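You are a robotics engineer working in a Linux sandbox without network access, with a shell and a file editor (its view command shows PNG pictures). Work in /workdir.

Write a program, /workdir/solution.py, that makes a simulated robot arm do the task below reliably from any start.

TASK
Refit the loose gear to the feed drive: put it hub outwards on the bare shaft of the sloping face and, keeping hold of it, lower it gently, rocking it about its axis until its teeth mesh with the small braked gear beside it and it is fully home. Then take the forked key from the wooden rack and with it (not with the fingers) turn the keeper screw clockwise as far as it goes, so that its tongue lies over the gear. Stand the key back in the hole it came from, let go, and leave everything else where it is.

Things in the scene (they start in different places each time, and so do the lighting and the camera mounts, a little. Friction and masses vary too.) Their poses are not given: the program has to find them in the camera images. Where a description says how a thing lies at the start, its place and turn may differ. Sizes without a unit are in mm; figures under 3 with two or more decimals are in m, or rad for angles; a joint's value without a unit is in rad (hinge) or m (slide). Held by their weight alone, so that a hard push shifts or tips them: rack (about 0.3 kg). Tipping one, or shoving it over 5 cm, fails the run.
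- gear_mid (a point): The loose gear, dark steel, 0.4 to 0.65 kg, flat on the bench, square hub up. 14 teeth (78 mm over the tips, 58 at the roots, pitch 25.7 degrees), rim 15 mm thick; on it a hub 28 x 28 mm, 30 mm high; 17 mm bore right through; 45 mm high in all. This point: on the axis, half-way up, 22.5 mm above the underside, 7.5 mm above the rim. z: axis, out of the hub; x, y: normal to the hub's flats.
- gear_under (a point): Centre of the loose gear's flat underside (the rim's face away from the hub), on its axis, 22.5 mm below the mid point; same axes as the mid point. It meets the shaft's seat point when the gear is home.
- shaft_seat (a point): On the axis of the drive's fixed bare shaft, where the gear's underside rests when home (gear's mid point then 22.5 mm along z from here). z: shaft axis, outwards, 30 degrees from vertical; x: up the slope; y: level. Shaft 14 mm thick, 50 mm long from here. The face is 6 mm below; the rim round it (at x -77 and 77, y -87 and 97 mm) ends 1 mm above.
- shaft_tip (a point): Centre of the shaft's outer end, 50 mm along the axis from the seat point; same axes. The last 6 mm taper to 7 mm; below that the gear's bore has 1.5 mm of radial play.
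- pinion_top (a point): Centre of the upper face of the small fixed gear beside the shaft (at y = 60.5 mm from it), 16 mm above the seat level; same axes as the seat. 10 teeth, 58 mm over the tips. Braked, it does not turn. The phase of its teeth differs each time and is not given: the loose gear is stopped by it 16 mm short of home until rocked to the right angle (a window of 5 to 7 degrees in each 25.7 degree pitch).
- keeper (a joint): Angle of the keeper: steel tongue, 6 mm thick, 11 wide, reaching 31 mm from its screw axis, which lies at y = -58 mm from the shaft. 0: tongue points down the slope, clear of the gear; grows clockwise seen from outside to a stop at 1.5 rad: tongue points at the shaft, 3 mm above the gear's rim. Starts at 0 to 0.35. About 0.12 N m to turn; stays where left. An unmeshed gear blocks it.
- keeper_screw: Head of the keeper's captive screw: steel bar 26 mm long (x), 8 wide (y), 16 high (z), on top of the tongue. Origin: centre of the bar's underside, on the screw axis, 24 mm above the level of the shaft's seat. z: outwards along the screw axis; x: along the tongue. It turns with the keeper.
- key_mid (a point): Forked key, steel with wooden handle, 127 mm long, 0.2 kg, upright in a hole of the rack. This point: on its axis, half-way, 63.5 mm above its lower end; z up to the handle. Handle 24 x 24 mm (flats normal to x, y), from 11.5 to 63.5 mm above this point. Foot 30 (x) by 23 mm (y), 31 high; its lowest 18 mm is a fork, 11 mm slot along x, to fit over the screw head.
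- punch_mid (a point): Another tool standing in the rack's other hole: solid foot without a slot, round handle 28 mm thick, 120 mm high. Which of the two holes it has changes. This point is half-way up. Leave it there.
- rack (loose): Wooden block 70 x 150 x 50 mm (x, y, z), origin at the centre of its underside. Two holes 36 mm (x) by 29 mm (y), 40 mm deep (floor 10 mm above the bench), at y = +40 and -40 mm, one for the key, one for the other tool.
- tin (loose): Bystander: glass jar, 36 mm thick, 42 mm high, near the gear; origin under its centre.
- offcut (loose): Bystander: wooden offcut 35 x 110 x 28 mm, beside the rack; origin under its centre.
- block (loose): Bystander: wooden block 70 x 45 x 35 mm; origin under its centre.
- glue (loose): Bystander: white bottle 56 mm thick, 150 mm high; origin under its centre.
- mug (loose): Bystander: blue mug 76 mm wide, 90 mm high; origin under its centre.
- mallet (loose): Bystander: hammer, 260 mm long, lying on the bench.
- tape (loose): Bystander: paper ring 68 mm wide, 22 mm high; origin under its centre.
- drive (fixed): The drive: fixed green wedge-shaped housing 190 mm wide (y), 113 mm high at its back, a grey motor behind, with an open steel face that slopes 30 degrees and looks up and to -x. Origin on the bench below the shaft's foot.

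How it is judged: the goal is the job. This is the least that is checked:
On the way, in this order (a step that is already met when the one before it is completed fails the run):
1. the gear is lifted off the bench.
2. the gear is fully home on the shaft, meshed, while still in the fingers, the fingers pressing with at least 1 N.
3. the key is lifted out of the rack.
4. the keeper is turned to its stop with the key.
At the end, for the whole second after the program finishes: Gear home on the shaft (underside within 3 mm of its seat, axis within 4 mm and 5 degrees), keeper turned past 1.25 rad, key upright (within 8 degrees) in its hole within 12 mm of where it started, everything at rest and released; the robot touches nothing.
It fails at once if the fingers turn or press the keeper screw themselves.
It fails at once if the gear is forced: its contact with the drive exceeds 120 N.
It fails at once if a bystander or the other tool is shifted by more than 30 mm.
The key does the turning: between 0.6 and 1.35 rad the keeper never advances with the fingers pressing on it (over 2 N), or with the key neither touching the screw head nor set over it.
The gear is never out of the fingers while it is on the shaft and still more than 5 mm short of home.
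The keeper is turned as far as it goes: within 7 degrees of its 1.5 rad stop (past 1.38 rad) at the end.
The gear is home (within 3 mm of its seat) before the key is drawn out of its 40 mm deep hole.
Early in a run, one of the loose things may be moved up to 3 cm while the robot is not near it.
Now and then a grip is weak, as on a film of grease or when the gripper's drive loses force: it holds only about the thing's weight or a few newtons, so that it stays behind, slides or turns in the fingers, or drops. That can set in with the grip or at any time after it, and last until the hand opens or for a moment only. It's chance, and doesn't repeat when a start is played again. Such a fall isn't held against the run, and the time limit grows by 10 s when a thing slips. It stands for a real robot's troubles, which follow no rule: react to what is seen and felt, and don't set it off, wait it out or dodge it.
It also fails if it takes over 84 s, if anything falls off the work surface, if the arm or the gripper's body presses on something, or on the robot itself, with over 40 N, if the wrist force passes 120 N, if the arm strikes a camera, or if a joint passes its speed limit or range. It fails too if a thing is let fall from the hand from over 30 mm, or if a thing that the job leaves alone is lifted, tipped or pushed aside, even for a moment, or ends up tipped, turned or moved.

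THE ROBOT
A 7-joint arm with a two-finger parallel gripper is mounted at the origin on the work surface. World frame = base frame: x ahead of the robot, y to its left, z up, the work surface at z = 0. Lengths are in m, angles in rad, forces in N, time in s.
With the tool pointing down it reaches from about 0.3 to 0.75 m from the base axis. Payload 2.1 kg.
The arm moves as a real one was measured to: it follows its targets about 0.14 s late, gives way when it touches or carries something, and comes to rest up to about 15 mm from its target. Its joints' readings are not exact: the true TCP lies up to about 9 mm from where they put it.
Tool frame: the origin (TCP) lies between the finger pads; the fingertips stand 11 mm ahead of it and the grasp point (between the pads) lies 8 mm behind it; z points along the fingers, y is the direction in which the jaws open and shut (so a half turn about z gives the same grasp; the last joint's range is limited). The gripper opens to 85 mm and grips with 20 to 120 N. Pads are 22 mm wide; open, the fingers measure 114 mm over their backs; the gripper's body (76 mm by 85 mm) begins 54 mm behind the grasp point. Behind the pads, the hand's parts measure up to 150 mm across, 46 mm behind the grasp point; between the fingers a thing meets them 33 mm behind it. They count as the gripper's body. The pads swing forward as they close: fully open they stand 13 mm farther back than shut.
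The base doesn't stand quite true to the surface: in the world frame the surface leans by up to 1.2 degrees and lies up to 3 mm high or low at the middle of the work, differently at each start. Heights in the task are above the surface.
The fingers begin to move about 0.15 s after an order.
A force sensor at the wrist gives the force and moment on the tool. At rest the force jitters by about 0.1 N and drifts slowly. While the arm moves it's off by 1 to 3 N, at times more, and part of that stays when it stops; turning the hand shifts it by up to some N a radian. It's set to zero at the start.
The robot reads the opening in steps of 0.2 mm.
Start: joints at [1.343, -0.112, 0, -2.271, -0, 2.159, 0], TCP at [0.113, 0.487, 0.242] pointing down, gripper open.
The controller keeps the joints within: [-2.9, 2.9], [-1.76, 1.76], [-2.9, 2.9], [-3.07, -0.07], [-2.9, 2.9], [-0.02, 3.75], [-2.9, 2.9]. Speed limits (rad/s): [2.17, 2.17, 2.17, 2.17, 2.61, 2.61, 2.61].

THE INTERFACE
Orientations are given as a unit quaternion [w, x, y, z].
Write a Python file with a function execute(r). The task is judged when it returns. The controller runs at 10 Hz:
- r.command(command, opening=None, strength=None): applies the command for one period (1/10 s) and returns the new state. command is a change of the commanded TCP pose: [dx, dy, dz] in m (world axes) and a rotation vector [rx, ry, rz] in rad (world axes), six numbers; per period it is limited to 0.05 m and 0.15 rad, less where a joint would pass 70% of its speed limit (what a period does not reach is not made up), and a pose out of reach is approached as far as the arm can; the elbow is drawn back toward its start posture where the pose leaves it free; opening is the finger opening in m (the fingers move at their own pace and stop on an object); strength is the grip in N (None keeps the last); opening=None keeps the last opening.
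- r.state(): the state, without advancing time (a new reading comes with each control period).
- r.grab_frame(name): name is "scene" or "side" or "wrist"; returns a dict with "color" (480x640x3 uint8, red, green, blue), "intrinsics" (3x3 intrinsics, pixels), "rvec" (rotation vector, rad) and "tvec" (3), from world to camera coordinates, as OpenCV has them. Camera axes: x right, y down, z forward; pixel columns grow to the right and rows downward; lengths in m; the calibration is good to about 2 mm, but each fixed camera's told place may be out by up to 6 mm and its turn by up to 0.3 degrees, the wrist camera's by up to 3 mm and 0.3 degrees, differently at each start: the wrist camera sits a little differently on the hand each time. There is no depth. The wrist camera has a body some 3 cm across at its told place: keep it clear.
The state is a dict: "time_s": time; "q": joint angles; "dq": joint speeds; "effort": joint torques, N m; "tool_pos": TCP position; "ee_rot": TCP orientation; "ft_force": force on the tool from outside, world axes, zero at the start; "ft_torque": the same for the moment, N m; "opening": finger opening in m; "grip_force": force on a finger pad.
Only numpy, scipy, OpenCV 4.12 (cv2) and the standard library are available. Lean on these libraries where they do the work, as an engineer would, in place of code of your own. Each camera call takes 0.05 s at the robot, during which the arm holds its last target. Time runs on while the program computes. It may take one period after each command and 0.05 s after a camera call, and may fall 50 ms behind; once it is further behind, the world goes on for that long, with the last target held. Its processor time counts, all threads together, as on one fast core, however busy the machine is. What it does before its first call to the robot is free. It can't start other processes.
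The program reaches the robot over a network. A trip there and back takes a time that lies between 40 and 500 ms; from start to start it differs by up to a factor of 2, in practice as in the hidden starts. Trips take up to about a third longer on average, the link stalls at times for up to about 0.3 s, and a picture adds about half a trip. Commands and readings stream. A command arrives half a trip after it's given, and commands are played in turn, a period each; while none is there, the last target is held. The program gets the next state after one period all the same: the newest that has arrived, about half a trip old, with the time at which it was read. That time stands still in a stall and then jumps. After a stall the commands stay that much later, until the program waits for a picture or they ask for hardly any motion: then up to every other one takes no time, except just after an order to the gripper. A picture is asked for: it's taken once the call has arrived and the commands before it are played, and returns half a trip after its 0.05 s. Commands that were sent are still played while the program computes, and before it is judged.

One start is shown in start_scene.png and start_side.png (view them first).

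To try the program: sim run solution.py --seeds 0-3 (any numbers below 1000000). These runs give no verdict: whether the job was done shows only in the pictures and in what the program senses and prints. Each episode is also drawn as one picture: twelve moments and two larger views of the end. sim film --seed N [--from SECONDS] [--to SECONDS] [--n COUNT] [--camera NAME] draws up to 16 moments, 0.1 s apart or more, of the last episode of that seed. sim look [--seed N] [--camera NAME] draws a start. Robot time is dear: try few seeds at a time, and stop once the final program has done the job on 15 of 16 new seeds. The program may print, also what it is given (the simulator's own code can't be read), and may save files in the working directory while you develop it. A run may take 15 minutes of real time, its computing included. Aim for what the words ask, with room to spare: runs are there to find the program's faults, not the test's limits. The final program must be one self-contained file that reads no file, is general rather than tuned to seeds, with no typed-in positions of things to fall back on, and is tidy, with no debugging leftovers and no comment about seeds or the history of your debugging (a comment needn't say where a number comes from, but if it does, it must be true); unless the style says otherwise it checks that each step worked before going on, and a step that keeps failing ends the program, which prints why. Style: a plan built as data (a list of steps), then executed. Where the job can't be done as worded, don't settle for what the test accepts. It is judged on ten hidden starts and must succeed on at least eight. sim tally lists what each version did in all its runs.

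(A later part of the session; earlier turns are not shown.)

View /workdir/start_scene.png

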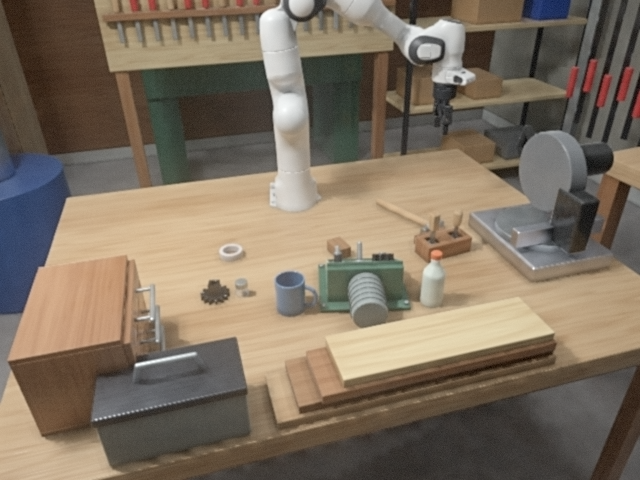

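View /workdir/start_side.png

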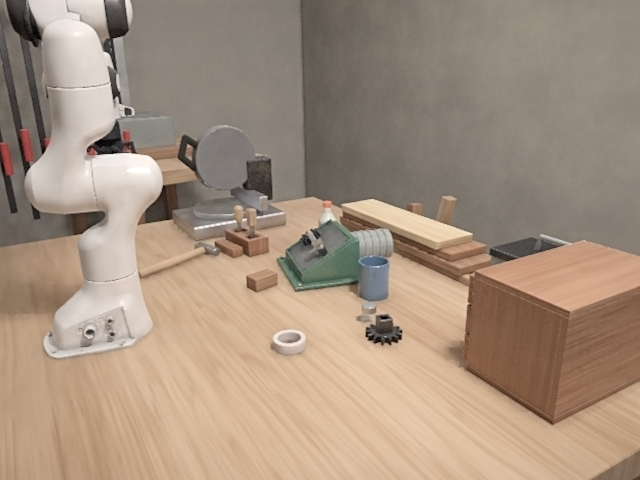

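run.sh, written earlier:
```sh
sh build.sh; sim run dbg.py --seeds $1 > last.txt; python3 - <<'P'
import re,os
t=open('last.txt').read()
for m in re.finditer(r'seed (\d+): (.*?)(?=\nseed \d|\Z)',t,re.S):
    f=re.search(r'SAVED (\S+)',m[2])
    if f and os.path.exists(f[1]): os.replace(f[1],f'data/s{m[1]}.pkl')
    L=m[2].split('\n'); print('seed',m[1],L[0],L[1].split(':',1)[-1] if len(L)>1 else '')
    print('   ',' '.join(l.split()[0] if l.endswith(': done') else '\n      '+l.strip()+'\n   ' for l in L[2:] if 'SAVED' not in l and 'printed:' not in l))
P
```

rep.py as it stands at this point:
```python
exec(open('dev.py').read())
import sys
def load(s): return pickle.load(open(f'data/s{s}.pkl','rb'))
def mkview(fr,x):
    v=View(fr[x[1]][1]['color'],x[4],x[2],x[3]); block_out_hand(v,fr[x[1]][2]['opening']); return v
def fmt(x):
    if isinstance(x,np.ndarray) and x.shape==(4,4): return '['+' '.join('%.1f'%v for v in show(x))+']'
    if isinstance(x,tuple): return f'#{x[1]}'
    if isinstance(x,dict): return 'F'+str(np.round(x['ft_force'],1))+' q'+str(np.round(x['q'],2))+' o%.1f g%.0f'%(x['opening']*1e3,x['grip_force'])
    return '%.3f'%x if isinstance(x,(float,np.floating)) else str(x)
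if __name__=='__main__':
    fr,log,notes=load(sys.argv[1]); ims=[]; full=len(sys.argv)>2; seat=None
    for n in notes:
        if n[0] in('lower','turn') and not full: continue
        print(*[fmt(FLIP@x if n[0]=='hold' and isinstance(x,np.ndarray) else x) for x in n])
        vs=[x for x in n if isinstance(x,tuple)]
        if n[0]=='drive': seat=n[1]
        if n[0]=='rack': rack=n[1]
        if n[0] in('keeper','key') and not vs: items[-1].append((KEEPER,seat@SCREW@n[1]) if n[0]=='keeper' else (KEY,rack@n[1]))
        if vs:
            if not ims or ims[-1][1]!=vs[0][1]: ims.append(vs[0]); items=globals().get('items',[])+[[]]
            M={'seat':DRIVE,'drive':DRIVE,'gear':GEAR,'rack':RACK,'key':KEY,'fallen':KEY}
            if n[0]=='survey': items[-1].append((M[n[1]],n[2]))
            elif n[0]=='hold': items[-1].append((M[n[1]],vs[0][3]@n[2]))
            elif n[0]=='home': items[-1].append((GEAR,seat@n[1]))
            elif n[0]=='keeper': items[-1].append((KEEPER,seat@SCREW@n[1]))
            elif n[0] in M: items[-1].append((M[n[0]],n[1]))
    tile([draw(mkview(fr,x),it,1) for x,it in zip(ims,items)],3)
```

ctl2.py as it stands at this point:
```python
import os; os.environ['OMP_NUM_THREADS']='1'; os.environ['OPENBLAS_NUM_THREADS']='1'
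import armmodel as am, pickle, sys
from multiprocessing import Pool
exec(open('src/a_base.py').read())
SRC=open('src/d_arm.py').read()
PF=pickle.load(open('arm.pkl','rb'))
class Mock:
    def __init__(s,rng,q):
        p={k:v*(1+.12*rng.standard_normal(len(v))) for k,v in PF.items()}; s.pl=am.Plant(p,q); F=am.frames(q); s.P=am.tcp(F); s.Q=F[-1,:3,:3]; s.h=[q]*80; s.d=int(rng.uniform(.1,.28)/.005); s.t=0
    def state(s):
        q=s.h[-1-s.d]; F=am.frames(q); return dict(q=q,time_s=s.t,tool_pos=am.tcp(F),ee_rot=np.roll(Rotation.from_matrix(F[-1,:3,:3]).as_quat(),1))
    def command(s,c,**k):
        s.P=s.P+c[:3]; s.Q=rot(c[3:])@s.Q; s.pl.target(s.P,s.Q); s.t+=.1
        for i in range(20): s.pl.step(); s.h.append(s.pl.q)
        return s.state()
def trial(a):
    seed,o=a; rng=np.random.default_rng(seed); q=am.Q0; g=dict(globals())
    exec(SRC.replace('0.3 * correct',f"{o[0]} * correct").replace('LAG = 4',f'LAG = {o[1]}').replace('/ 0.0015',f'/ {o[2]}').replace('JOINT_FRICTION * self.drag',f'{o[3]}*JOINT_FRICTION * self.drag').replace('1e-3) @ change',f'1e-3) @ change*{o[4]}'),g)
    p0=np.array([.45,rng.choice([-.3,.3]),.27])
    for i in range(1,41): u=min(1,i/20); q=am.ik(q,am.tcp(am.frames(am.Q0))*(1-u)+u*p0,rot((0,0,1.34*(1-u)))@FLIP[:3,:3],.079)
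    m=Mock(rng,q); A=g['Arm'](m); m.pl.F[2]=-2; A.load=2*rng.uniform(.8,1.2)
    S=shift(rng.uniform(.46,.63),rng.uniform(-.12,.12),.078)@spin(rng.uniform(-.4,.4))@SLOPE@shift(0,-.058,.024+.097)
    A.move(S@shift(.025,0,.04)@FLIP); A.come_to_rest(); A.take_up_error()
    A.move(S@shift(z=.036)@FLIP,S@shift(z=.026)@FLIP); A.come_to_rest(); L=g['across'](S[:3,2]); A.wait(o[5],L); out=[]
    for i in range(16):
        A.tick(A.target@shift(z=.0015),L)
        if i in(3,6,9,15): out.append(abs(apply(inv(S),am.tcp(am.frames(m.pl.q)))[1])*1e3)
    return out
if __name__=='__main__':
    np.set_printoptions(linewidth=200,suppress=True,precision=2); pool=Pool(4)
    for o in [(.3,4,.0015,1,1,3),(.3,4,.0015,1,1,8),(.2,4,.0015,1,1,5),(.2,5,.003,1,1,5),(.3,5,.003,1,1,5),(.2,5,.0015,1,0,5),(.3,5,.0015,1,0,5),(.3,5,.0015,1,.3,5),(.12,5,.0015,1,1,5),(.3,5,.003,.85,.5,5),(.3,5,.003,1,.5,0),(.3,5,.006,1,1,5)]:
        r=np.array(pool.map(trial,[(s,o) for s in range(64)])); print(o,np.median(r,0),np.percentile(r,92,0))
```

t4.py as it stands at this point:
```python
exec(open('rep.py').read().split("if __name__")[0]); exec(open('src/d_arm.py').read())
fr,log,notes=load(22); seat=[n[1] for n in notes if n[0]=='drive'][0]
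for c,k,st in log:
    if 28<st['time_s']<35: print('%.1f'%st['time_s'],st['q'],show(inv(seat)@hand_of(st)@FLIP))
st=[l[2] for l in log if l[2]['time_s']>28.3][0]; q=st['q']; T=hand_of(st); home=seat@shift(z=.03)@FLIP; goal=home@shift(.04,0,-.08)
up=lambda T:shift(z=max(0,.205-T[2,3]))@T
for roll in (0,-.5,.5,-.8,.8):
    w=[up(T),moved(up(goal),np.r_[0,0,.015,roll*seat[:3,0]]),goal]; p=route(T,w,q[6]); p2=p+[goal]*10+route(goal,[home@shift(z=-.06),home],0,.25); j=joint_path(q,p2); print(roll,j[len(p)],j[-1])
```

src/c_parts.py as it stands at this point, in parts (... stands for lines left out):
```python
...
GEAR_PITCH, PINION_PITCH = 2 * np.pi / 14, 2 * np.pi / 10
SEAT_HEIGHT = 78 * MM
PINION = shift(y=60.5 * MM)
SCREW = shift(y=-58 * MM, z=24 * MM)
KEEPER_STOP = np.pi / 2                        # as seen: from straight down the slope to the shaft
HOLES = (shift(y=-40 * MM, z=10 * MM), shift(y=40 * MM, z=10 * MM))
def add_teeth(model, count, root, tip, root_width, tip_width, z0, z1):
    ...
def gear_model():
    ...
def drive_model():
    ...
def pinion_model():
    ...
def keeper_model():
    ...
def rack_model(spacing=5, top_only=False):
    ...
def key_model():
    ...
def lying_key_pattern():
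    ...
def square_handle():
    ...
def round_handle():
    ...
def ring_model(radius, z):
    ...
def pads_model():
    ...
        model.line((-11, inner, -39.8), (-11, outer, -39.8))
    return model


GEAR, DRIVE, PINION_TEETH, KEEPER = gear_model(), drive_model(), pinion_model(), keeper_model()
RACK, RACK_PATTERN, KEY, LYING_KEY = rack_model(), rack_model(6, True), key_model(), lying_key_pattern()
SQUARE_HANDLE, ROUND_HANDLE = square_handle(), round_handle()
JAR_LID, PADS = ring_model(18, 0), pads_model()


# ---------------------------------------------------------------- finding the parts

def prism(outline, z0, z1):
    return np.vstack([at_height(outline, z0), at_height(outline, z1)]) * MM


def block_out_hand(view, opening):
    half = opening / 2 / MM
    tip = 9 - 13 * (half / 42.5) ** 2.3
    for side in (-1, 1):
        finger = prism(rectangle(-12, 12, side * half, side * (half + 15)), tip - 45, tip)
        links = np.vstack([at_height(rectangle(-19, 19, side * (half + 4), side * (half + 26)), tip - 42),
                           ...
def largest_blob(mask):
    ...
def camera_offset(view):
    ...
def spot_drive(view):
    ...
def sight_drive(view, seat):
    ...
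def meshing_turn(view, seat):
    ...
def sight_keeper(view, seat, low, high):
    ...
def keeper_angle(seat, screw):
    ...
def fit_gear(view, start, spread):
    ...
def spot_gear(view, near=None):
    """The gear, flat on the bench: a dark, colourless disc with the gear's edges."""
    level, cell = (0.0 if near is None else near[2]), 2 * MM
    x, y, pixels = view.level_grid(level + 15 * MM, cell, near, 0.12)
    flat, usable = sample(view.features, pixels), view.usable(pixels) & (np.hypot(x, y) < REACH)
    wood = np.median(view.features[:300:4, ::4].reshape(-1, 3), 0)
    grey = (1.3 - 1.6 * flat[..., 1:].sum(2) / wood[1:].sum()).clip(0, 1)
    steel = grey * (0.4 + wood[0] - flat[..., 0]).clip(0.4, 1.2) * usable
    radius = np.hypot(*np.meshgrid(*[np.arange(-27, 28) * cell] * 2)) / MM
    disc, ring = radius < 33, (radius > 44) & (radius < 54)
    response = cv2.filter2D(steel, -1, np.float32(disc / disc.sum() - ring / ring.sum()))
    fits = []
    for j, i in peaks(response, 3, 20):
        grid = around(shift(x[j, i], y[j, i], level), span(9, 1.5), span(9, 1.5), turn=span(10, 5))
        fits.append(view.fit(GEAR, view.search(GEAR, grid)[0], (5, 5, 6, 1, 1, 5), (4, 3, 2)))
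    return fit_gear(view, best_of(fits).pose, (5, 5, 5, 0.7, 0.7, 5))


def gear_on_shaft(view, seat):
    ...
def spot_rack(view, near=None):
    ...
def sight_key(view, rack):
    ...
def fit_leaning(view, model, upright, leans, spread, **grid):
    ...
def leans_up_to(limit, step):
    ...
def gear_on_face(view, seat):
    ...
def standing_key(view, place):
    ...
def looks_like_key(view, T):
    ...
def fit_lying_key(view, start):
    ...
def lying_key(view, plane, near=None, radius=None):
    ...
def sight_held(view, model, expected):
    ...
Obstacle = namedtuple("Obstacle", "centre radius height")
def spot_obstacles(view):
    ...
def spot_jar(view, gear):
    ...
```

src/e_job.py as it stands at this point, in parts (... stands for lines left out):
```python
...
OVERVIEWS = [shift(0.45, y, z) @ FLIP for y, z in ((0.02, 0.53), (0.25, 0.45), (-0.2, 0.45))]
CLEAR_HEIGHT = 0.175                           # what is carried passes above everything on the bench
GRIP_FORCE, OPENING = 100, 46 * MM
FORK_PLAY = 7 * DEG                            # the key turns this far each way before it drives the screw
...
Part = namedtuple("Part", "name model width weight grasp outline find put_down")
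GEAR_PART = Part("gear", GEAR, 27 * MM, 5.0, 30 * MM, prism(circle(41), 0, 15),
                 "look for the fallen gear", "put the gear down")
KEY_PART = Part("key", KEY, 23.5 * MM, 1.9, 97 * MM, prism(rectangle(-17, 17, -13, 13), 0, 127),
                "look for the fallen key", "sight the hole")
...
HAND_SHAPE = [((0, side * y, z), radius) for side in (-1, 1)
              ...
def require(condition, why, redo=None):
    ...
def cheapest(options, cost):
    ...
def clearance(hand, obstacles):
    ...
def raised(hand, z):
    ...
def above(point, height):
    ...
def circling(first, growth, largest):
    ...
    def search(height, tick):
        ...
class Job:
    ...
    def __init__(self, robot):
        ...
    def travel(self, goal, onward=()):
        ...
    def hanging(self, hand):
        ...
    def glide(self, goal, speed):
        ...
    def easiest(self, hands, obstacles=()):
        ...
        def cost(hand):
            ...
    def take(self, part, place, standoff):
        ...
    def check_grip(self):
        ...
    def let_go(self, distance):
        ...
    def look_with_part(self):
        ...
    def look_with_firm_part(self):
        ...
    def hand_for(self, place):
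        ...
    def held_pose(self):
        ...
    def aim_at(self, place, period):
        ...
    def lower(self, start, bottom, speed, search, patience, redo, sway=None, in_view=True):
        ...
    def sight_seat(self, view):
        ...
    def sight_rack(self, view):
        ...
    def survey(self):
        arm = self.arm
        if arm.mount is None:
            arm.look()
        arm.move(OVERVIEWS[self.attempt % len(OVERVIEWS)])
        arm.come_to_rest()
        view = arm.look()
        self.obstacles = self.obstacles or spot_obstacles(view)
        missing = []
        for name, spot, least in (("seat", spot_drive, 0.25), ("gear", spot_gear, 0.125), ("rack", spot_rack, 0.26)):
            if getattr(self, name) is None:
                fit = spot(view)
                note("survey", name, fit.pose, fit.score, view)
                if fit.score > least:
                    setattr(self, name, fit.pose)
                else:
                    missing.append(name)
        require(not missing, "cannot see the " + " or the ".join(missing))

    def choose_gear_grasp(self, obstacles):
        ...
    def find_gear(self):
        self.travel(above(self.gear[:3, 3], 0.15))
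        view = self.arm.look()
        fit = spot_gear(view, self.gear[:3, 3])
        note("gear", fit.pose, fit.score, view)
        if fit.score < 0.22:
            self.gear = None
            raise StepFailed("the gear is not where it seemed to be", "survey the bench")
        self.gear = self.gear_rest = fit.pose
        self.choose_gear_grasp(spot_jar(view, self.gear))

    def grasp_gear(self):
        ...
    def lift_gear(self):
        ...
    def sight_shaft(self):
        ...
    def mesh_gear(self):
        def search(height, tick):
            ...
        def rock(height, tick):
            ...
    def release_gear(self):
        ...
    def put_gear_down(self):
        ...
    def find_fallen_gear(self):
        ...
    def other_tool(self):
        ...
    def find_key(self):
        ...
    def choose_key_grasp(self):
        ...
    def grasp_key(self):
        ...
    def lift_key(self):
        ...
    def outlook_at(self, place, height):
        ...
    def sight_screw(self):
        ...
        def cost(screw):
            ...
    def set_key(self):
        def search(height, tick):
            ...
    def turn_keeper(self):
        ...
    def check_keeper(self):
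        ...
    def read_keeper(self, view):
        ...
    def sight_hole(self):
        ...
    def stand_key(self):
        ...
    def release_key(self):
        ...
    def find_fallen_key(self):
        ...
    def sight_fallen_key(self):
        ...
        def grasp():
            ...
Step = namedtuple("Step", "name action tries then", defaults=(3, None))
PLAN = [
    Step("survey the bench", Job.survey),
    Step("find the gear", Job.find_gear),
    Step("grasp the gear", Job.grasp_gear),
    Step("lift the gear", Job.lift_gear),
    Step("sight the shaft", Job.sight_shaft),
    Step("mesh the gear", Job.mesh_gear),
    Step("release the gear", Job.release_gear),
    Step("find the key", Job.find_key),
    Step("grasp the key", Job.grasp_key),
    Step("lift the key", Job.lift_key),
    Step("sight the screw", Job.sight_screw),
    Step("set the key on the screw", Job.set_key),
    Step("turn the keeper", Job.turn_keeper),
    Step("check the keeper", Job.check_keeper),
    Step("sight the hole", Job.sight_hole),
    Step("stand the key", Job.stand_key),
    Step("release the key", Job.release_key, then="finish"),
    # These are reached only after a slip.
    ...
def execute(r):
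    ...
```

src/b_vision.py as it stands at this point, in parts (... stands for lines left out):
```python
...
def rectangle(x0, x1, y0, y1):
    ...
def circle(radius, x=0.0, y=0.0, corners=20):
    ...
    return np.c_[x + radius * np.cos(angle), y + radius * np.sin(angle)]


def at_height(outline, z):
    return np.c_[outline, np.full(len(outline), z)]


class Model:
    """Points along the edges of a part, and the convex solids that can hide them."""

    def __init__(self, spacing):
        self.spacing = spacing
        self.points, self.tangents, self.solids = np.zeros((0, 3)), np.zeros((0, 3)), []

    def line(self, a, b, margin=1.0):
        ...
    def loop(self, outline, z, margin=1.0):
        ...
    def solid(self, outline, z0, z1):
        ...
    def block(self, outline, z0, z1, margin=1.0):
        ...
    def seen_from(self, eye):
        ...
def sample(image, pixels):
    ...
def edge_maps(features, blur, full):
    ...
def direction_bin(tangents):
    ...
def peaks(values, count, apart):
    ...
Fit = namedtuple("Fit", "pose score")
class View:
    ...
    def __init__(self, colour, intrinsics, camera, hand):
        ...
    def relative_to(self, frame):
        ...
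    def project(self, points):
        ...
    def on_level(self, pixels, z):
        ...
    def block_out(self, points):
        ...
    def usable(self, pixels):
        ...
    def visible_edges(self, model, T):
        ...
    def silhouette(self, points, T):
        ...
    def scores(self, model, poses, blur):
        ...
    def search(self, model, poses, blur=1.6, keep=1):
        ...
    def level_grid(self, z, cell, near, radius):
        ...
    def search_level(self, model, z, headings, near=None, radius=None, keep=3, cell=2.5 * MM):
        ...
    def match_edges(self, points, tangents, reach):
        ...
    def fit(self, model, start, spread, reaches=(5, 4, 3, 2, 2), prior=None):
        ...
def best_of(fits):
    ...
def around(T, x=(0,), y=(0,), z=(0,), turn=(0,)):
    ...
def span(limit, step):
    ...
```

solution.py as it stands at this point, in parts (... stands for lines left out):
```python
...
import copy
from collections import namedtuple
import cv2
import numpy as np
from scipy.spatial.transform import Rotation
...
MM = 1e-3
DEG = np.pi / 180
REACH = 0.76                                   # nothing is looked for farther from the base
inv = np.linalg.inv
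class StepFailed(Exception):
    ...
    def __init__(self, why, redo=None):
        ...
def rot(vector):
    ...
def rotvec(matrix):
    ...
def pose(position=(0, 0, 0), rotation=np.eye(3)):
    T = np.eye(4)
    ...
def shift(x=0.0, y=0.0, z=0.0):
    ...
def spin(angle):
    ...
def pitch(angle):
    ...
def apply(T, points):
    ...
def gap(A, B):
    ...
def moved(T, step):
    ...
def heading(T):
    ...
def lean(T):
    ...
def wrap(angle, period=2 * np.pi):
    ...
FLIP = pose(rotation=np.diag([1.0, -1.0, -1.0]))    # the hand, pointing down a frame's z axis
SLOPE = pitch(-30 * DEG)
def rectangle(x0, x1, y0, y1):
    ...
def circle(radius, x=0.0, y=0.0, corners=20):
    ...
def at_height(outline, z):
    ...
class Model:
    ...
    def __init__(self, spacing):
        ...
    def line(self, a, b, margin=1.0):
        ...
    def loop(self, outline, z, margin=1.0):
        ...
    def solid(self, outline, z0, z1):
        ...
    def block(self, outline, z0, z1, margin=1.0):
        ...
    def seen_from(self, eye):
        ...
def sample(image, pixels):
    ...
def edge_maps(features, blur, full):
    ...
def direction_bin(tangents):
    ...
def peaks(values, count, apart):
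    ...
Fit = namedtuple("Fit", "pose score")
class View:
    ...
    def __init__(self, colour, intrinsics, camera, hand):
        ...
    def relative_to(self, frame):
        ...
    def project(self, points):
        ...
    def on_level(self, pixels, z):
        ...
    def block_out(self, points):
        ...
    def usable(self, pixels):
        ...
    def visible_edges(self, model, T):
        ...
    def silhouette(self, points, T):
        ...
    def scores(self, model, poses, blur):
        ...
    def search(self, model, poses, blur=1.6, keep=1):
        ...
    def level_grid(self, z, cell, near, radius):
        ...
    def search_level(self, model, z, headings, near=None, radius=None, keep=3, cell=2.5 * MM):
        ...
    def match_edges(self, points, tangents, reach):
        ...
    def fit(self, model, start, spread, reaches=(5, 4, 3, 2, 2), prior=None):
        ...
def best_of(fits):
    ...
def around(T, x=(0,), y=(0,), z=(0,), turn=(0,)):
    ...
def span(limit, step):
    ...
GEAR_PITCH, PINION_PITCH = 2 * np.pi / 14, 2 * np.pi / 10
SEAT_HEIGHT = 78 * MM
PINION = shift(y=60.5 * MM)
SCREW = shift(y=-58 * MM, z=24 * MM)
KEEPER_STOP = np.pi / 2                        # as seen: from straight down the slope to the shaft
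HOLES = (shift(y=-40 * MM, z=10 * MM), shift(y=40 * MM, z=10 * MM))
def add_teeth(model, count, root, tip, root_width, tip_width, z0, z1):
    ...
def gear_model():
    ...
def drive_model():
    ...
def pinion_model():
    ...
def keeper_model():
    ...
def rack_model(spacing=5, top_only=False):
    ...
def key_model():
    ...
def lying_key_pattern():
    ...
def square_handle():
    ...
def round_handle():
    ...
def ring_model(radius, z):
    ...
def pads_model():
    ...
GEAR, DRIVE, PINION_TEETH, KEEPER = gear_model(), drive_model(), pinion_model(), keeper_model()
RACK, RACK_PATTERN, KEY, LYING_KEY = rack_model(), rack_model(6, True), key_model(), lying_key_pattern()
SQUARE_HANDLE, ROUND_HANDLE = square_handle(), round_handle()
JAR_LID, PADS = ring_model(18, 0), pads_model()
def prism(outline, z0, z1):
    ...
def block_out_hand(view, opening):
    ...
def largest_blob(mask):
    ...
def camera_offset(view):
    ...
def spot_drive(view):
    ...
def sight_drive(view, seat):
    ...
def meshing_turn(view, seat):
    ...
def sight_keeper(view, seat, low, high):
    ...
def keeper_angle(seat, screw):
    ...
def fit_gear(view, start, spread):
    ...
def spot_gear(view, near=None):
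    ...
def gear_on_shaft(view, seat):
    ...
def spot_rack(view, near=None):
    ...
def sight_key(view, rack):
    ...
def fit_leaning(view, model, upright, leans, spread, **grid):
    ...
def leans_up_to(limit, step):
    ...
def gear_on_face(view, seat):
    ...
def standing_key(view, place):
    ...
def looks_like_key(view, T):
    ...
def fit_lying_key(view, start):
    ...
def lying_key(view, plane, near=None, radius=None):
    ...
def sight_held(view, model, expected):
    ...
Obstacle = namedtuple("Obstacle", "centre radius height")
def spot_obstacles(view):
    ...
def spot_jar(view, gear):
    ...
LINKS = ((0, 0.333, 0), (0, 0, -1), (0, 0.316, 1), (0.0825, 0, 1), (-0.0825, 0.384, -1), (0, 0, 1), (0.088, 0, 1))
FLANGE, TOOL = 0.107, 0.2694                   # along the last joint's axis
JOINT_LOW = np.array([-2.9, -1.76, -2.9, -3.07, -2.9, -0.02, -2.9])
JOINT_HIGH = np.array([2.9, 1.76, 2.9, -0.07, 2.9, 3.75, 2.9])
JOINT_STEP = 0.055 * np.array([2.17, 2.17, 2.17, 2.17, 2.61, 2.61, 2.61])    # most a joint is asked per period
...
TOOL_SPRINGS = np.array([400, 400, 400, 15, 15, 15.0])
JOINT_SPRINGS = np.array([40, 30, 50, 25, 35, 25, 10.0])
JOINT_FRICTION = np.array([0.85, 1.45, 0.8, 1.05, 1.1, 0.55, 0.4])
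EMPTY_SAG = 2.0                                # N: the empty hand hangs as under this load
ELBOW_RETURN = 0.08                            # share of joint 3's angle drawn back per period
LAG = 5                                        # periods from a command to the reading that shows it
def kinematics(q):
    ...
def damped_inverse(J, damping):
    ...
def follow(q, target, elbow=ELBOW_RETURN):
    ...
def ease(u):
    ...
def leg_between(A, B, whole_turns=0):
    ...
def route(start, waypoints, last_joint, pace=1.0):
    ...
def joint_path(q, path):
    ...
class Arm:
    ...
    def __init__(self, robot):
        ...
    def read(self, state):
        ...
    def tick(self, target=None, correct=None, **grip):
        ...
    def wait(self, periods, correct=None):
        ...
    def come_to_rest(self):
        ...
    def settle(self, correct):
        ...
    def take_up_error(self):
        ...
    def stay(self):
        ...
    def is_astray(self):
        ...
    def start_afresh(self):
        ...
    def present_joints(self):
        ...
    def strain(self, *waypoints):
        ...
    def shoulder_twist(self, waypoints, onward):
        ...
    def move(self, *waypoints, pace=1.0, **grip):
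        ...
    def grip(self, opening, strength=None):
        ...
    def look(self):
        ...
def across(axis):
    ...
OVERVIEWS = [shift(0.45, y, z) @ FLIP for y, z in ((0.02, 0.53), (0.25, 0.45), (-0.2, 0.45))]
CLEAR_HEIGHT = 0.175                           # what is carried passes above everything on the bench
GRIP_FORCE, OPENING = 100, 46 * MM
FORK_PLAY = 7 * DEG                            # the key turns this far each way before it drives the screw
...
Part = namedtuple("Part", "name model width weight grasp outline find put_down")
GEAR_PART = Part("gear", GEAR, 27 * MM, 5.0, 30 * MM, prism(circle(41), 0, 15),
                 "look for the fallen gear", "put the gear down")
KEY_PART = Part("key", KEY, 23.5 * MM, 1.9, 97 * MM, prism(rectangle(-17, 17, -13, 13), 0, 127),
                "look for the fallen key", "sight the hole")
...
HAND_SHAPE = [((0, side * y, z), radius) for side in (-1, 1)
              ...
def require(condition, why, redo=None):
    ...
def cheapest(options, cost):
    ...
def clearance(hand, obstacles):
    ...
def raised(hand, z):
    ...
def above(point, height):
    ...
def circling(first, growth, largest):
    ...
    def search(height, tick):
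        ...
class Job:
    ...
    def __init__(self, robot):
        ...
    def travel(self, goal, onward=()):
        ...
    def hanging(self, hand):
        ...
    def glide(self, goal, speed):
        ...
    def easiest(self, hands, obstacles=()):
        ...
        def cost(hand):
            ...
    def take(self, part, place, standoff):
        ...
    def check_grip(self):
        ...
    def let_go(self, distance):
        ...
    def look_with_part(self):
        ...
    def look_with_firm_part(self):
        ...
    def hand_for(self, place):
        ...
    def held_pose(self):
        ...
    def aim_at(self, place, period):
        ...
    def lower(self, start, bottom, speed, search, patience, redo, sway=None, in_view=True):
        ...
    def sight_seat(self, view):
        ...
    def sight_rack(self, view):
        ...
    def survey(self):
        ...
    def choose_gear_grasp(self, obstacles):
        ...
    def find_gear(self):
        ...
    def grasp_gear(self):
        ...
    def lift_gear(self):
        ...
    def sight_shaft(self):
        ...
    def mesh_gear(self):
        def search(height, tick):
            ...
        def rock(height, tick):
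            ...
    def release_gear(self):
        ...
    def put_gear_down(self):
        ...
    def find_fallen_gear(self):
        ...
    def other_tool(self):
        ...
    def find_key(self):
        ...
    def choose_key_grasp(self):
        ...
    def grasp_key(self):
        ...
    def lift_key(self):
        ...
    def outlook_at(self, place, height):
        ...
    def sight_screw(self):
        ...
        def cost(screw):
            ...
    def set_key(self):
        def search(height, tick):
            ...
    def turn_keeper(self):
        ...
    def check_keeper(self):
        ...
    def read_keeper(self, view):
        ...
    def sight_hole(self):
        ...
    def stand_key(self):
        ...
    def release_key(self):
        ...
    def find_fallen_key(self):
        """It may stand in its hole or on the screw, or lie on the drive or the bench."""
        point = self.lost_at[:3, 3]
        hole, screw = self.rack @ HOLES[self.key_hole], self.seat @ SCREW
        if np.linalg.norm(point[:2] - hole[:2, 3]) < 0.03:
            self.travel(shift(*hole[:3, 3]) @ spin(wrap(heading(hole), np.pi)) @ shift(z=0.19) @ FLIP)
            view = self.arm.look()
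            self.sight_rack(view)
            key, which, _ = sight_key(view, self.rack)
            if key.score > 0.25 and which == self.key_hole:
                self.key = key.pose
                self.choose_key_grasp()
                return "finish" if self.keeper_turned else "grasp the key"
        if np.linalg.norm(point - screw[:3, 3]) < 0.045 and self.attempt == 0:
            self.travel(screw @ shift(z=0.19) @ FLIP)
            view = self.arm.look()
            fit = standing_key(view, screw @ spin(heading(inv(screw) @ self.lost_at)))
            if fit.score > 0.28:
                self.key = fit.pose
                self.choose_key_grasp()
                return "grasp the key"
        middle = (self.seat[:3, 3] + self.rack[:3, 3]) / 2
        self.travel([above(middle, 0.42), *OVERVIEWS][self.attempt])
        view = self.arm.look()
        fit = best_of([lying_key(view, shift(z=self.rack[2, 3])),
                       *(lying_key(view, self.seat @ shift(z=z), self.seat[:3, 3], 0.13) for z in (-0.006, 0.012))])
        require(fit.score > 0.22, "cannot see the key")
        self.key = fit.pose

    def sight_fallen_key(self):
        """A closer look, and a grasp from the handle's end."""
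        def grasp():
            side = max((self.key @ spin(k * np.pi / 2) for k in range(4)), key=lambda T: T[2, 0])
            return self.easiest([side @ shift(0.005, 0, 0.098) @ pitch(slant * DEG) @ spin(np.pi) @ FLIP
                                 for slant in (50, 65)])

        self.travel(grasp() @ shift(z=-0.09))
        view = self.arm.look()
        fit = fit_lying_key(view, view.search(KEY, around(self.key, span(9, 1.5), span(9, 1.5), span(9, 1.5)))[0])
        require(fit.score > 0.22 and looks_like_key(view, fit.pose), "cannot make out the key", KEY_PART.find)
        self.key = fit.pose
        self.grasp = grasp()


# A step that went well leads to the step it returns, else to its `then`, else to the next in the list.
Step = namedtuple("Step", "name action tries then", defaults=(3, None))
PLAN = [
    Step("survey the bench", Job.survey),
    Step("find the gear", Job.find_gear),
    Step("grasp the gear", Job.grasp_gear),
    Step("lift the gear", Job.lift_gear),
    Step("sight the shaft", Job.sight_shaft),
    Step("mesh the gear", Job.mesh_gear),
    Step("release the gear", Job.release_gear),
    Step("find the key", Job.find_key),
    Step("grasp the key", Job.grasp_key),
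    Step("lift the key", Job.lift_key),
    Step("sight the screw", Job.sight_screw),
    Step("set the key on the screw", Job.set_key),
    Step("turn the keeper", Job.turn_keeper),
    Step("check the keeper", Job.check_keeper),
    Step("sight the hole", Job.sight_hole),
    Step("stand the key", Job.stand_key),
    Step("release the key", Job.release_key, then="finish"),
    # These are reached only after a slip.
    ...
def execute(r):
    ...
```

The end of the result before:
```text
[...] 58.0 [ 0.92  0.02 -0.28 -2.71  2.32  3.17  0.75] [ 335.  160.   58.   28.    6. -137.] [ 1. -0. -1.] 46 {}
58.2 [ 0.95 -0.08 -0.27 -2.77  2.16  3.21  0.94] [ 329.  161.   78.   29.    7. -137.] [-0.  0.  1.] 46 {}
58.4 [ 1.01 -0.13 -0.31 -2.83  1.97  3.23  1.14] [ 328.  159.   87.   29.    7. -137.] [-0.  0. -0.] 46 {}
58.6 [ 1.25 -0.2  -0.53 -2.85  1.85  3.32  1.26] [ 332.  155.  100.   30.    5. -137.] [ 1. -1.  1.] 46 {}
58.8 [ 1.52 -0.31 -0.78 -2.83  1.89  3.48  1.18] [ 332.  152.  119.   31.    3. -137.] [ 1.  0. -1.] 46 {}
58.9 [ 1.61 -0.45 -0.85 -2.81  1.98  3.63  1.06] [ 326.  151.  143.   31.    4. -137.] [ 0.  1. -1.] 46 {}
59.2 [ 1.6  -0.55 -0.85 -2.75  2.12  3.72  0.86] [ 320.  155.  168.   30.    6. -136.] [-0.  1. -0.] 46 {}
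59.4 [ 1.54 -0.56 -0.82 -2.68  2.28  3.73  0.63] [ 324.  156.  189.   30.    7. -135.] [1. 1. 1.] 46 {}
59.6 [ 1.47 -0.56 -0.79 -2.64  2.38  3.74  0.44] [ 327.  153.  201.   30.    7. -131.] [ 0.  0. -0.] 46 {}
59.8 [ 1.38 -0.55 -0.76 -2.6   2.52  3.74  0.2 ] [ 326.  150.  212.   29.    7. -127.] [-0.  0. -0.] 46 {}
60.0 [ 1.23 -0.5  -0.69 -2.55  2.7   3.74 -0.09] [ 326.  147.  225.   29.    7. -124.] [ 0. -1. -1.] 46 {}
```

```bash
cd /workdir && ls sv wl | head -30; cat > t7.py <<'P'
exec(open('rep.py').read().split("if __name__")[0])
def resp(view,near=None):
    level, cell = (0.0 if near is None else near[2]), 2 * MM
    x, y, pixels = view.level_grid(level + 15 * MM, cell, near, 0.12)
    flat, usable = sample(view.features, pixels), view.usable(pixels) & (np.hypot(x, y) < REACH)
    wood = np.median(view.features[:300:4, ::4].reshape(-1, 3), 0)
    grey = (1.3 - 1.6 * np.abs(flat[..., 1:]).sum(2) / wood[1:].sum()).clip(0, 1)
    steel = grey * (0.4 + wood[0] - flat[..., 0]).clip(0.4, 1.2) * usable
    radius = np.hypot(*np.meshgrid(*[np.arange(-27, 28) * cell] * 2)) / MM
    disc, ring = radius < 33, (radius > 44) & (radius < 54)
    response = cv2.filter2D(steel, -1, np.float32(disc / disc.sum() - ring / ring.sum()))
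    return [(x[j,i].round(3),y[j,i].round(3),round(float(response[j,i]),2)) for j,i in peaks(response,3,20)]
for s in (1,3,4,8,9,11,20,21,22,23,24,25):
    fr,log,notes=load(s)
    for n in notes:
        if n[0]=='survey' and n[1]=='gear' or n[0]=='gear':
            v=mkview(fr,n[-1]); g=[m for m in notes if m[0]=='gear'][0][1]
            print(s,n[0],'%.3f'%n[-2],g[:2,3],np.array(resp(v,None if n[0]=='survey' else g[:3,3])).ravel())
P
python3 t7.py
```

```text
sv:
0.png
1.png
10.png
11.png
2.png
3.png
4.png
5.png
6.png
7.png
8.png
9.png

wl:
100.png
101.png
102.png
103.png
104.png
105.png
106.png
107.png
108.png
109.png
110.png
111.png
112.png
113.png
114.png
1 survey 0.249 [ 0.39 -0.39] [ 0.39 -0.38  1.02  0.57 -0.03  0.43  0.73 -0.06  0.42]
1 gear 0.354 [ 0.39 -0.39] [ 0.39 -0.39  0.79  0.45 -0.44  0.18  0.36 -0.42  0.09]
3 survey 0.224 [ 0.55 -0.39] [ 0.55 -0.38  1.    0.56 -0.08  0.49  0.62 -0.31  0.48]
3 gear 0.411 [ 0.55 -0.39] [ 0.55 -0.39  0.84  0.67 -0.27  0.45  0.63 -0.31  0.31]
4 survey 0.209 [ 0.48 -0.32] [ 0.48 -0.31  0.91  0.69  0.07  0.52  0.67 -0.2   0.48]
4 gear 0.386 [ 0.48 -0.32] [ 0.48 -0.32  0.8   0.43 -0.39  0.13  0.46 -0.35  0.1 ]
8 survey 0.192 [0.44 0.3 ] [0.44 0.3  0.97 0.49 0.14 0.65 0.71 0.12 0.39]
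8 gear 0.461 [0.44 0.3 ] [0.44 0.3  0.9  0.51 0.24 0.18 0.32 0.42 0.15]
9 survey 0.245 [0.45 0.36] [ 0.45  0.35  0.54  0.64  0.05  0.45  0.66 -0.09  0.27]
9 gear 0.355 [0.45 0.36] [0.45 0.35 0.56 0.38 0.4  0.15 0.41 0.37 0.09]
11 survey 0.176 [ 0.44 -0.36] [ 0.44 -0.35  0.96  0.48  0.2   0.58  0.53  0.21  0.36]
11 gear 0.421 [ 0.44 -0.36] [ 0.44 -0.36  0.95  0.4  -0.35  0.17  0.35 -0.35  0.11]
20 survey 0.230 [0.38 0.36] [ 0.39  0.36  1.03  0.6  -0.26  0.44  0.73 -0.07  0.34]
20 gear 0.366 [0.38 0.36] [0.38 0.36 0.77 0.3  0.36 0.14 0.34 0.36 0.13]
20 survey 0.218 [0.38 0.36] [ 0.42  0.3   0.95  0.6  -0.26  0.42  0.64  0.1   0.32]
20 gear 0.383 [0.38 0.36] [0.42 0.3  0.76 0.3  0.36 0.2  0.31 0.4  0.09]
21 survey 0.232 [0.47 0.41] [ 0.47  0.41  0.94  0.66  0.07  0.5   0.62 -0.17  0.49]
21 gear 0.396 [0.47 0.41] [0.47 0.41 0.69 0.4  0.36 0.21 0.43 0.39 0.2 ]
22 survey 0.315 [0.6  0.29] [ 0.6   0.28  0.79  0.53 -0.04  0.51  0.5  -0.17  0.43]
22 gear 0.452 [0.6  0.29] [0.6  0.29 0.73 0.57 0.37 0.14 0.56 0.27 0.13]
22 gear 0.474 [0.6  0.29] [0.6  0.29 0.71 0.57 0.37 0.14 0.56 0.27 0.13]
23 survey 0.196 [ 0.44 -0.27] [ 0.44 -0.26  0.85  0.64 -0.17  0.65  0.66  0.08  0.53]
23 gear 0.495 [ 0.44 -0.27] [ 0.44 -0.27  0.67  0.41 -0.35  0.14  0.4  -0.25  0.14]
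24 survey 0.053 [ 0.6  -0.33] [ 0.6  -0.33  1.01  0.56  0.15  0.58  0.72  0.07  0.51]
24 survey 0.069 [ 0.6  -0.33] [ 0.56  0.12  0.58  0.6  -0.1   0.38  0.72  0.03  0.33]
24 survey 0.135 [ 0.6  -0.33] [ 0.6  -0.33  0.96  0.57  0.18  0.61  0.55  0.04  0.36]
24 gear 0.433 [ 0.6  -0.33] [ 0.6  -0.34  0.94  0.57 -0.35  0.15  0.52 -0.37  0.12]
25 survey 0.255 [ 0.35 -0.32] [ 0.35 -0.32  0.94  0.49  0.06  0.5   0.53 -0.2   0.48]
25 gear 0.424 [ 0.35 -0.32] [ 0.35 -0.33  0.84  0.35 -0.23  0.12  0.31 -0.34  0.11]
```

```bash
cd /workdir && cat > ed.py <<'P'
def sub(p,a,b):
    s=open(p).read(); assert s.count(a)==1,(p,a,s.count(a)); open(p,'w').write(s.replace(a,b))
def between(p,a,b,new):
    s=open(p).read(); i=s.index(a); j=s.index(b,i); open(p,'w').write(s[:i]+new+s[j:])
a,b,c,d,e='src/a_base.py','src/b_vision.py','src/c_parts.py','src/d_arm.py','src/e_job.py'
P
python3 - <<'P'
exec(open('ed.py').read())
sub(c,'''"""The gear, flat on the bench: a dark, colourless disc with the gear's edges."""''','''"""The gear, flat on the bench, roughly. The score is for its edges and for being a dark, colourless disc."""''')
sub(c,"1.6 * flat[..., 1:].sum(2)","1.6 * np.abs(flat[..., 1:]).sum(2)")
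sub(c,'''        fits.append(view.fit(GEAR, view.search(GEAR, grid)[0], (5, 5, 6, 1, 1, 5), (4, 3, 2)))
    return fit_gear(view, best_of(fits).pose, (5, 5, 5, 0.7, 0.7, 5))
''','''        fit = view.fit(GEAR, view.search(GEAR, grid)[0], (5, 5, 6, 1, 1, 5), (4, 3, 2))
        fits.append(Fit(fit.pose, fit.score + 0.4 * response[j, i]))
    return best_of(fits)


def sight_gear(view, near):
    return fit_gear(view, spot_gear(view, near).pose, (5, 5, 5, 0.7, 0.7, 5))
''')
sub(e,"fit = spot_gear(view, self.gear[:3, 3])","fit = sight_gear(view, self.gear[:3, 3])")
sub(e,'("gear", spot_gear, 0.125), ("rack", spot_rack, 0.26)','("rack", spot_rack, 0.26), ("gear", spot_gear, 0.36)')
sub(e,'''                    missing.append(name)
''','''                    missing.append(name)
            if name == "seat" and self.seat is not None:
                view.block_out(apply(self.seat, DRIVE_FACE))
''')
sub(c,"JAR_LID, PADS = ring_model(18, 0), pads_model()","JAR_LID, PADS = ring_model(18, 0), pads_model()\nDRIVE_FACE = prism(rectangle(-80, 80, -90, 100), -6, 16)")
s=open(c).read(); pr='''def prism(outline, z0, z1):
    return np.vstack([at_height(outline, z0), at_height(outline, z1)]) * MM


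'''
sub(c,pr,''); sub(b,"class Model:",pr.replace(":\n",''':\n    """The corners, in metres, of a prism given in millimetres."""\n''',1)+"class Model:")
P
cat > t7.py <<'P'
exec(open('rep.py').read().split("if __name__")[0])
for s in (1,3,4,8,9,11,20,21,22,23,24,25):
    fr,log,notes=load(s); seat=[m for m in notes if m[0]=='drive'][0][1]; g=[m for m in notes if m[0]=='gear'][0][1]
    for n in notes:
        if n[0]=='survey' and n[1]=='gear':
            v=mkview(fr,n[-1]); v.block_out(apply(seat,DRIVE_FACE)); f=spot_gear(v); r=spot_rack(v); v.block_out(apply(f.pose,prism(circle(45),0,45))); h=spot_gear(v)
            print(s,'%.2f'%f.score,gap(g,f.pose)[:3]*1e3,'false %.2f'%h.score,h.pose[:2,3],'rack %.2f'%r.score)
        if n[0]=='gear':
            v=mkview(fr,n[-1]); f=sight_gear(v,n[1][:3,3]+[.02,.01,0]); print('      close %.2f'%f.score,gap(n[1],f.pose)[:3]*1e3)
P
python3 t7.py
```

```text
1 0.57 [ 2.79  3.36 -5.45] false 0.22 [ 0.7  -0.21] rack 0.44
      close 0.35 [ 0.01 -0.16 -0.27]
3 0.52 [ 2.42  1.84 -3.  ] false 0.22 [ 0.61 -0.3 ] rack 0.43
      close 0.41 [ 0.03 -0.   -0.03]
4 0.48 [  4.3    0.38 -10.05] false 0.24 [ 0.68 -0.19] rack 0.52
      close 0.38 [-0.   -0.1  -0.08]
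8 0.49 [ 3.55  3.15 -2.58] false 0.15 [0.7  0.11] rack 0.59
      close 0.46 [ 0.05 -0.07  0.27]
9 0.40 [ 1.29  1.52 -0.46] false 0.16 [0.71 0.16] rack 0.33
      close 0.35 [-0.01 -0.02  0.05]
11 0.56 [ 1.5   5.66 -7.19] false 0.15 [0.6  0.26] rack 0.57
      close 0.42 [-0.01  0.    0.01]
20 0.64 [ 3.32 -0.05 -1.16] false 0.20 [ 0.61 -0.27] rack 0.49
      close 0.37 [-0.   -0.    0.03]
20 0.59 [ 40.42 -62.03  -0.34] false 0.20 [ 0.61 -0.27] rack 0.48
      close 0.38 [-0.02  0.04  0.01]
21 0.53 [1.09 3.27 2.41] false 0.21 [ 0.64 -0.13] rack 0.54
      close 0.39 [-0.15 -0.11  0.76]
22 0.52 [0.1  0.54 5.7 ] false 0.15 [ 0.59 -0.27] rack 0.55
      close 0.45 [-0.12 -0.1   0.26]
      close 0.47 [ 0.03 -0.02  0.11]
23 0.52 [ 1.37  2.85 -6.29] false 0.25 [ 0.65 -0.18] rack 0.54
      close 0.51 [-0.64 -0.33  2.01]
24 0.42 [-3.85  9.68  1.93] false 0.18 [0.69 0.26] rack 0.64
24 0.21 [  6.28 231.89   1.75] false 0.16 [0.69 0.23] rack 0.55
24 0.49 [ 3.26 -0.77 -2.81] false 0.21 [0.46 0.16] rack 0.00
      close 0.42 [-0.08  0.17  0.03]
25 0.59 [  0.7    0.   -10.32] false 0.23 [ 0.53 -0.2 ] rack 0.57
      close 0.43 [-0.09 -0.04  0.36]
```

```bash
cd /workdir && python3 - <<'P'
exec(open('ed.py').read())
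sub(e,'spot_gear, 0.36)','spot_gear, 0.31)')
sub(e,'''        middle = (self.seat[:3, 3] + self.rack[:3, 3]) / 2
        self.travel([above(middle, 0.42), *OVERVIEWS][self.attempt])
''','''        self.travel(OVERVIEWS[self.attempt])
''')
between(e,"    def sight_fallen_key","        self.travel(grasp()",'''    def sight_fallen_key(self):
        """A closer look, and a grasp that slants from the handle's end as far as the room before the base allows."""
        def grasp():
            side = max((self.key @ spin(k * np.pi / 2) for k in range(4)), key=lambda T: T[2, 0])
            for slant in (50, 60, 70):
                hand = side @ shift(0.005, 0, 0.098) @ pitch(slant * DEG) @ spin(np.pi) @ FLIP
                if np.hypot(*apply(hand, (0, 0, -0.36))[:2]) > 0.26 and self.arm.strain(hand) < np.inf:
                    return hand
            raise StepFailed("the arm cannot reach the key")

''')
P
DROPS='[["sight the screw",10]]' sh run.sh 24; python3 rep.py 24;  sim tally | tail -2
```

```text
seed 24 ran (66.03 s, 4.32 s of it while the program computed)  {'wrist_N': 19.97, 'joint_speed': 0.6}
    2.9 6.2 10.5 12.1 16.8 23.3 25.6 28.4 31.4 33.1 
      0.0 s HARNESS drop in sight the screw
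    
      36.4 s  sight the screw: the key slipped out of the fingers
    
      38.4 s  look for the fallen key: cannot see the key
    
      40.4 s  look for the fallen key: done
    
      43.5 s  sight the fallen key: done
    
      47.7 s  grasp the key: the fingers have no firm grip on the key's flats
    
      51.0 s  look for the fallen key: cannot see the key
    
      53.8 s  look for the fallen key: done
    
      57.5 s  sight the fallen key: cannot make out the key
    
      61.0 s  look for the fallen key: done
    
      64.5 s  sight the fallen key: cannot make out the key
    
      giving up: the step 'sight the fallen key' keeps failing
   
survey seat [545.4 72.7 78.4 -0.3 -30.5 -0.7] 0.489 #1
survey rack [527.3 376.6 6.5 0.7 -1.1 4.3] 0.641 #1
survey gear [598.2 -324.8 -0.3 -0.2 0.3 4.2] 0.425 #1
rest [-1.96  0.64  5.35  6.81 -0.58 -3.58] [True] F[-0.1 -0.  -0.2] q[-0.23  0.6  -0.32 -1.57  0.2   2.14 -0.36] o85.5 g0
gear [602.2 -334.4 -1.9 0.4 -0.0 21.0] 0.446 #2
hold gear [-0.8 0.1 -28.9 -0.0 -0.0 0.1] [-0.4 0.0 -29.2 0.0 -0.0 0.0] 0.546 #3
rest [ 0.6  -1.44 -2.06 -5.94  0.57 -2.94] [False, True, False] F[-0.1  0.5 -4.4] q[ 0.08 -0.14  0.01 -2.67 -0.5   3.05  0.59] o26.6 g101
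hold gear [-0.7 -0.1 -28.5 0.0 -0.6 -0.1] [-0.8 0.1 -28.9 -0.0 -0.0 0.1] 0.544 #4
drive [544.8 71.8 84.8 -0.9 -31.1 -1.0] 0.526 #4
hold gear [-0.9 -0.1 -28.2 0.1 -0.6 -0.1] [-0.7 -0.1 -28.5 0.0 -0.6 -0.1] 0.394 #5
drive [544.9 72.0 85.5 -1.3 -31.2 -1.2] 0.522 #6
home [-2.3 0.3 -0.1 3.0 0.7 3.2] 0.450 #6
rest [ 0.54 -0.3   3.41 -5.38 -9.91 24.98] [True] F[-0.2  0.5  0.3] q[ 0.47  0.45  0.18 -1.62 -0.08  2.06  0.63] o45.9 g0
rack [525.1 375.1 11.5 0.2 -1.2 4.8] 0.633 #7
key [-1.6 -40.1 10.1 0.2 0.0 -0.4] 0.626 0.582
hold key [2.7 -0.2 -96.0 0.1 -0.1 0.9] [1.3 0.0 -95.7 -0.0 -0.0 0.0] 0.452 #8
rest [-2.72 -0.64 -0.09  5.99 -0.92  1.24] [True] F[0.1 0.2 0.2] q[ 0.24 -0.26 -0.15 -1.68 -0.05  1.42  0.09] o45.9 g0
fallen [0.0 0.0 0.0 0.0 0.0 0.0] 0.000 #9
rest [-0.47 -3.55  1.03 -3.81  2.43  0.59] [True] F[ 0.3  0.  -0.2] q[ 0.36 -0.13  0.14 -1.76  0.02  1.63  0.5 ] o45.9 g0
fallen [362.8 204.7 24.8 44.9 79.3 -48.1] 0.453 #10
rest [ 5.44  1.29  5.08 -2.7  -6.68  1.7 ] [True] F[ 0.4  0.  -0.8] q[ 0.04  0.26 -0.14 -2.25  0.6   1.98  0.56] o45.9 g0
fallen [364.4 201.7 18.8 48.2 79.5 -47.3] 0.577 #11
rest [-5.27  9.11  1.77 10.13 -3.11  7.44] [True] F[ 0.   0.5 -0.3] q[ 0.19 -0.13  0.27 -1.75  0.03  1.62  0.47] o45.9 g0
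fallen [0.0 0.0 0.0 0.0 0.0 0.0] 0.000 #12
rest [-1.58  3.5   0.64  5.41 -6.25 -6.39] [True] F[ 0.1  0.3 -0.3] q[-0.09 -0.2  -0.29 -1.82 -0.07  1.62 -0.38] o45.9 g0
fallen [485.2 160.5 51.6 84.8 -29.8 17.5] 0.240 #13
rest [-1.32 -0.23  3.16 -2.49  1.18 -1.05] [True] F[ 0.1  0.2 -0.3] q[ 0.01 -0.09 -0.25 -2.77  1.56  2.42 -0.12] o45.9 g0
fallen [479.4 156.5 38.7 83.9 -28.4 19.0] 0.393 #14
rest [-0.09  1.53 -2.07  1.42  2.93  1.59] [True] F[-0.2  0.6 -0.1] q[-0.26 -0.21 -0.15 -1.83 -0.03  1.63 -0.39] o45.9 g0
fallen [466.7 175.9 24.8 88.3 5.3 6.1] 0.381 #15
rest [  3.82  -6.16  -5.74 -11.41   6.24  -2.26] [True] F[-1.6 -0.2  4.1] q[-0.26  0.24  0.05 -2.27  0.76  2.11  0.69] o45.9 g2
fallen [466.7 171.8 16.2 85.6 7.7 5.6] 0.312 #16
version 13, dbg.py: 1 runs, on seeds 24; peak wrist force 20 N, highest fall 112 mm, largest shift of a thing to be left alone 289 mm
The program as it stands hasn't run.
```

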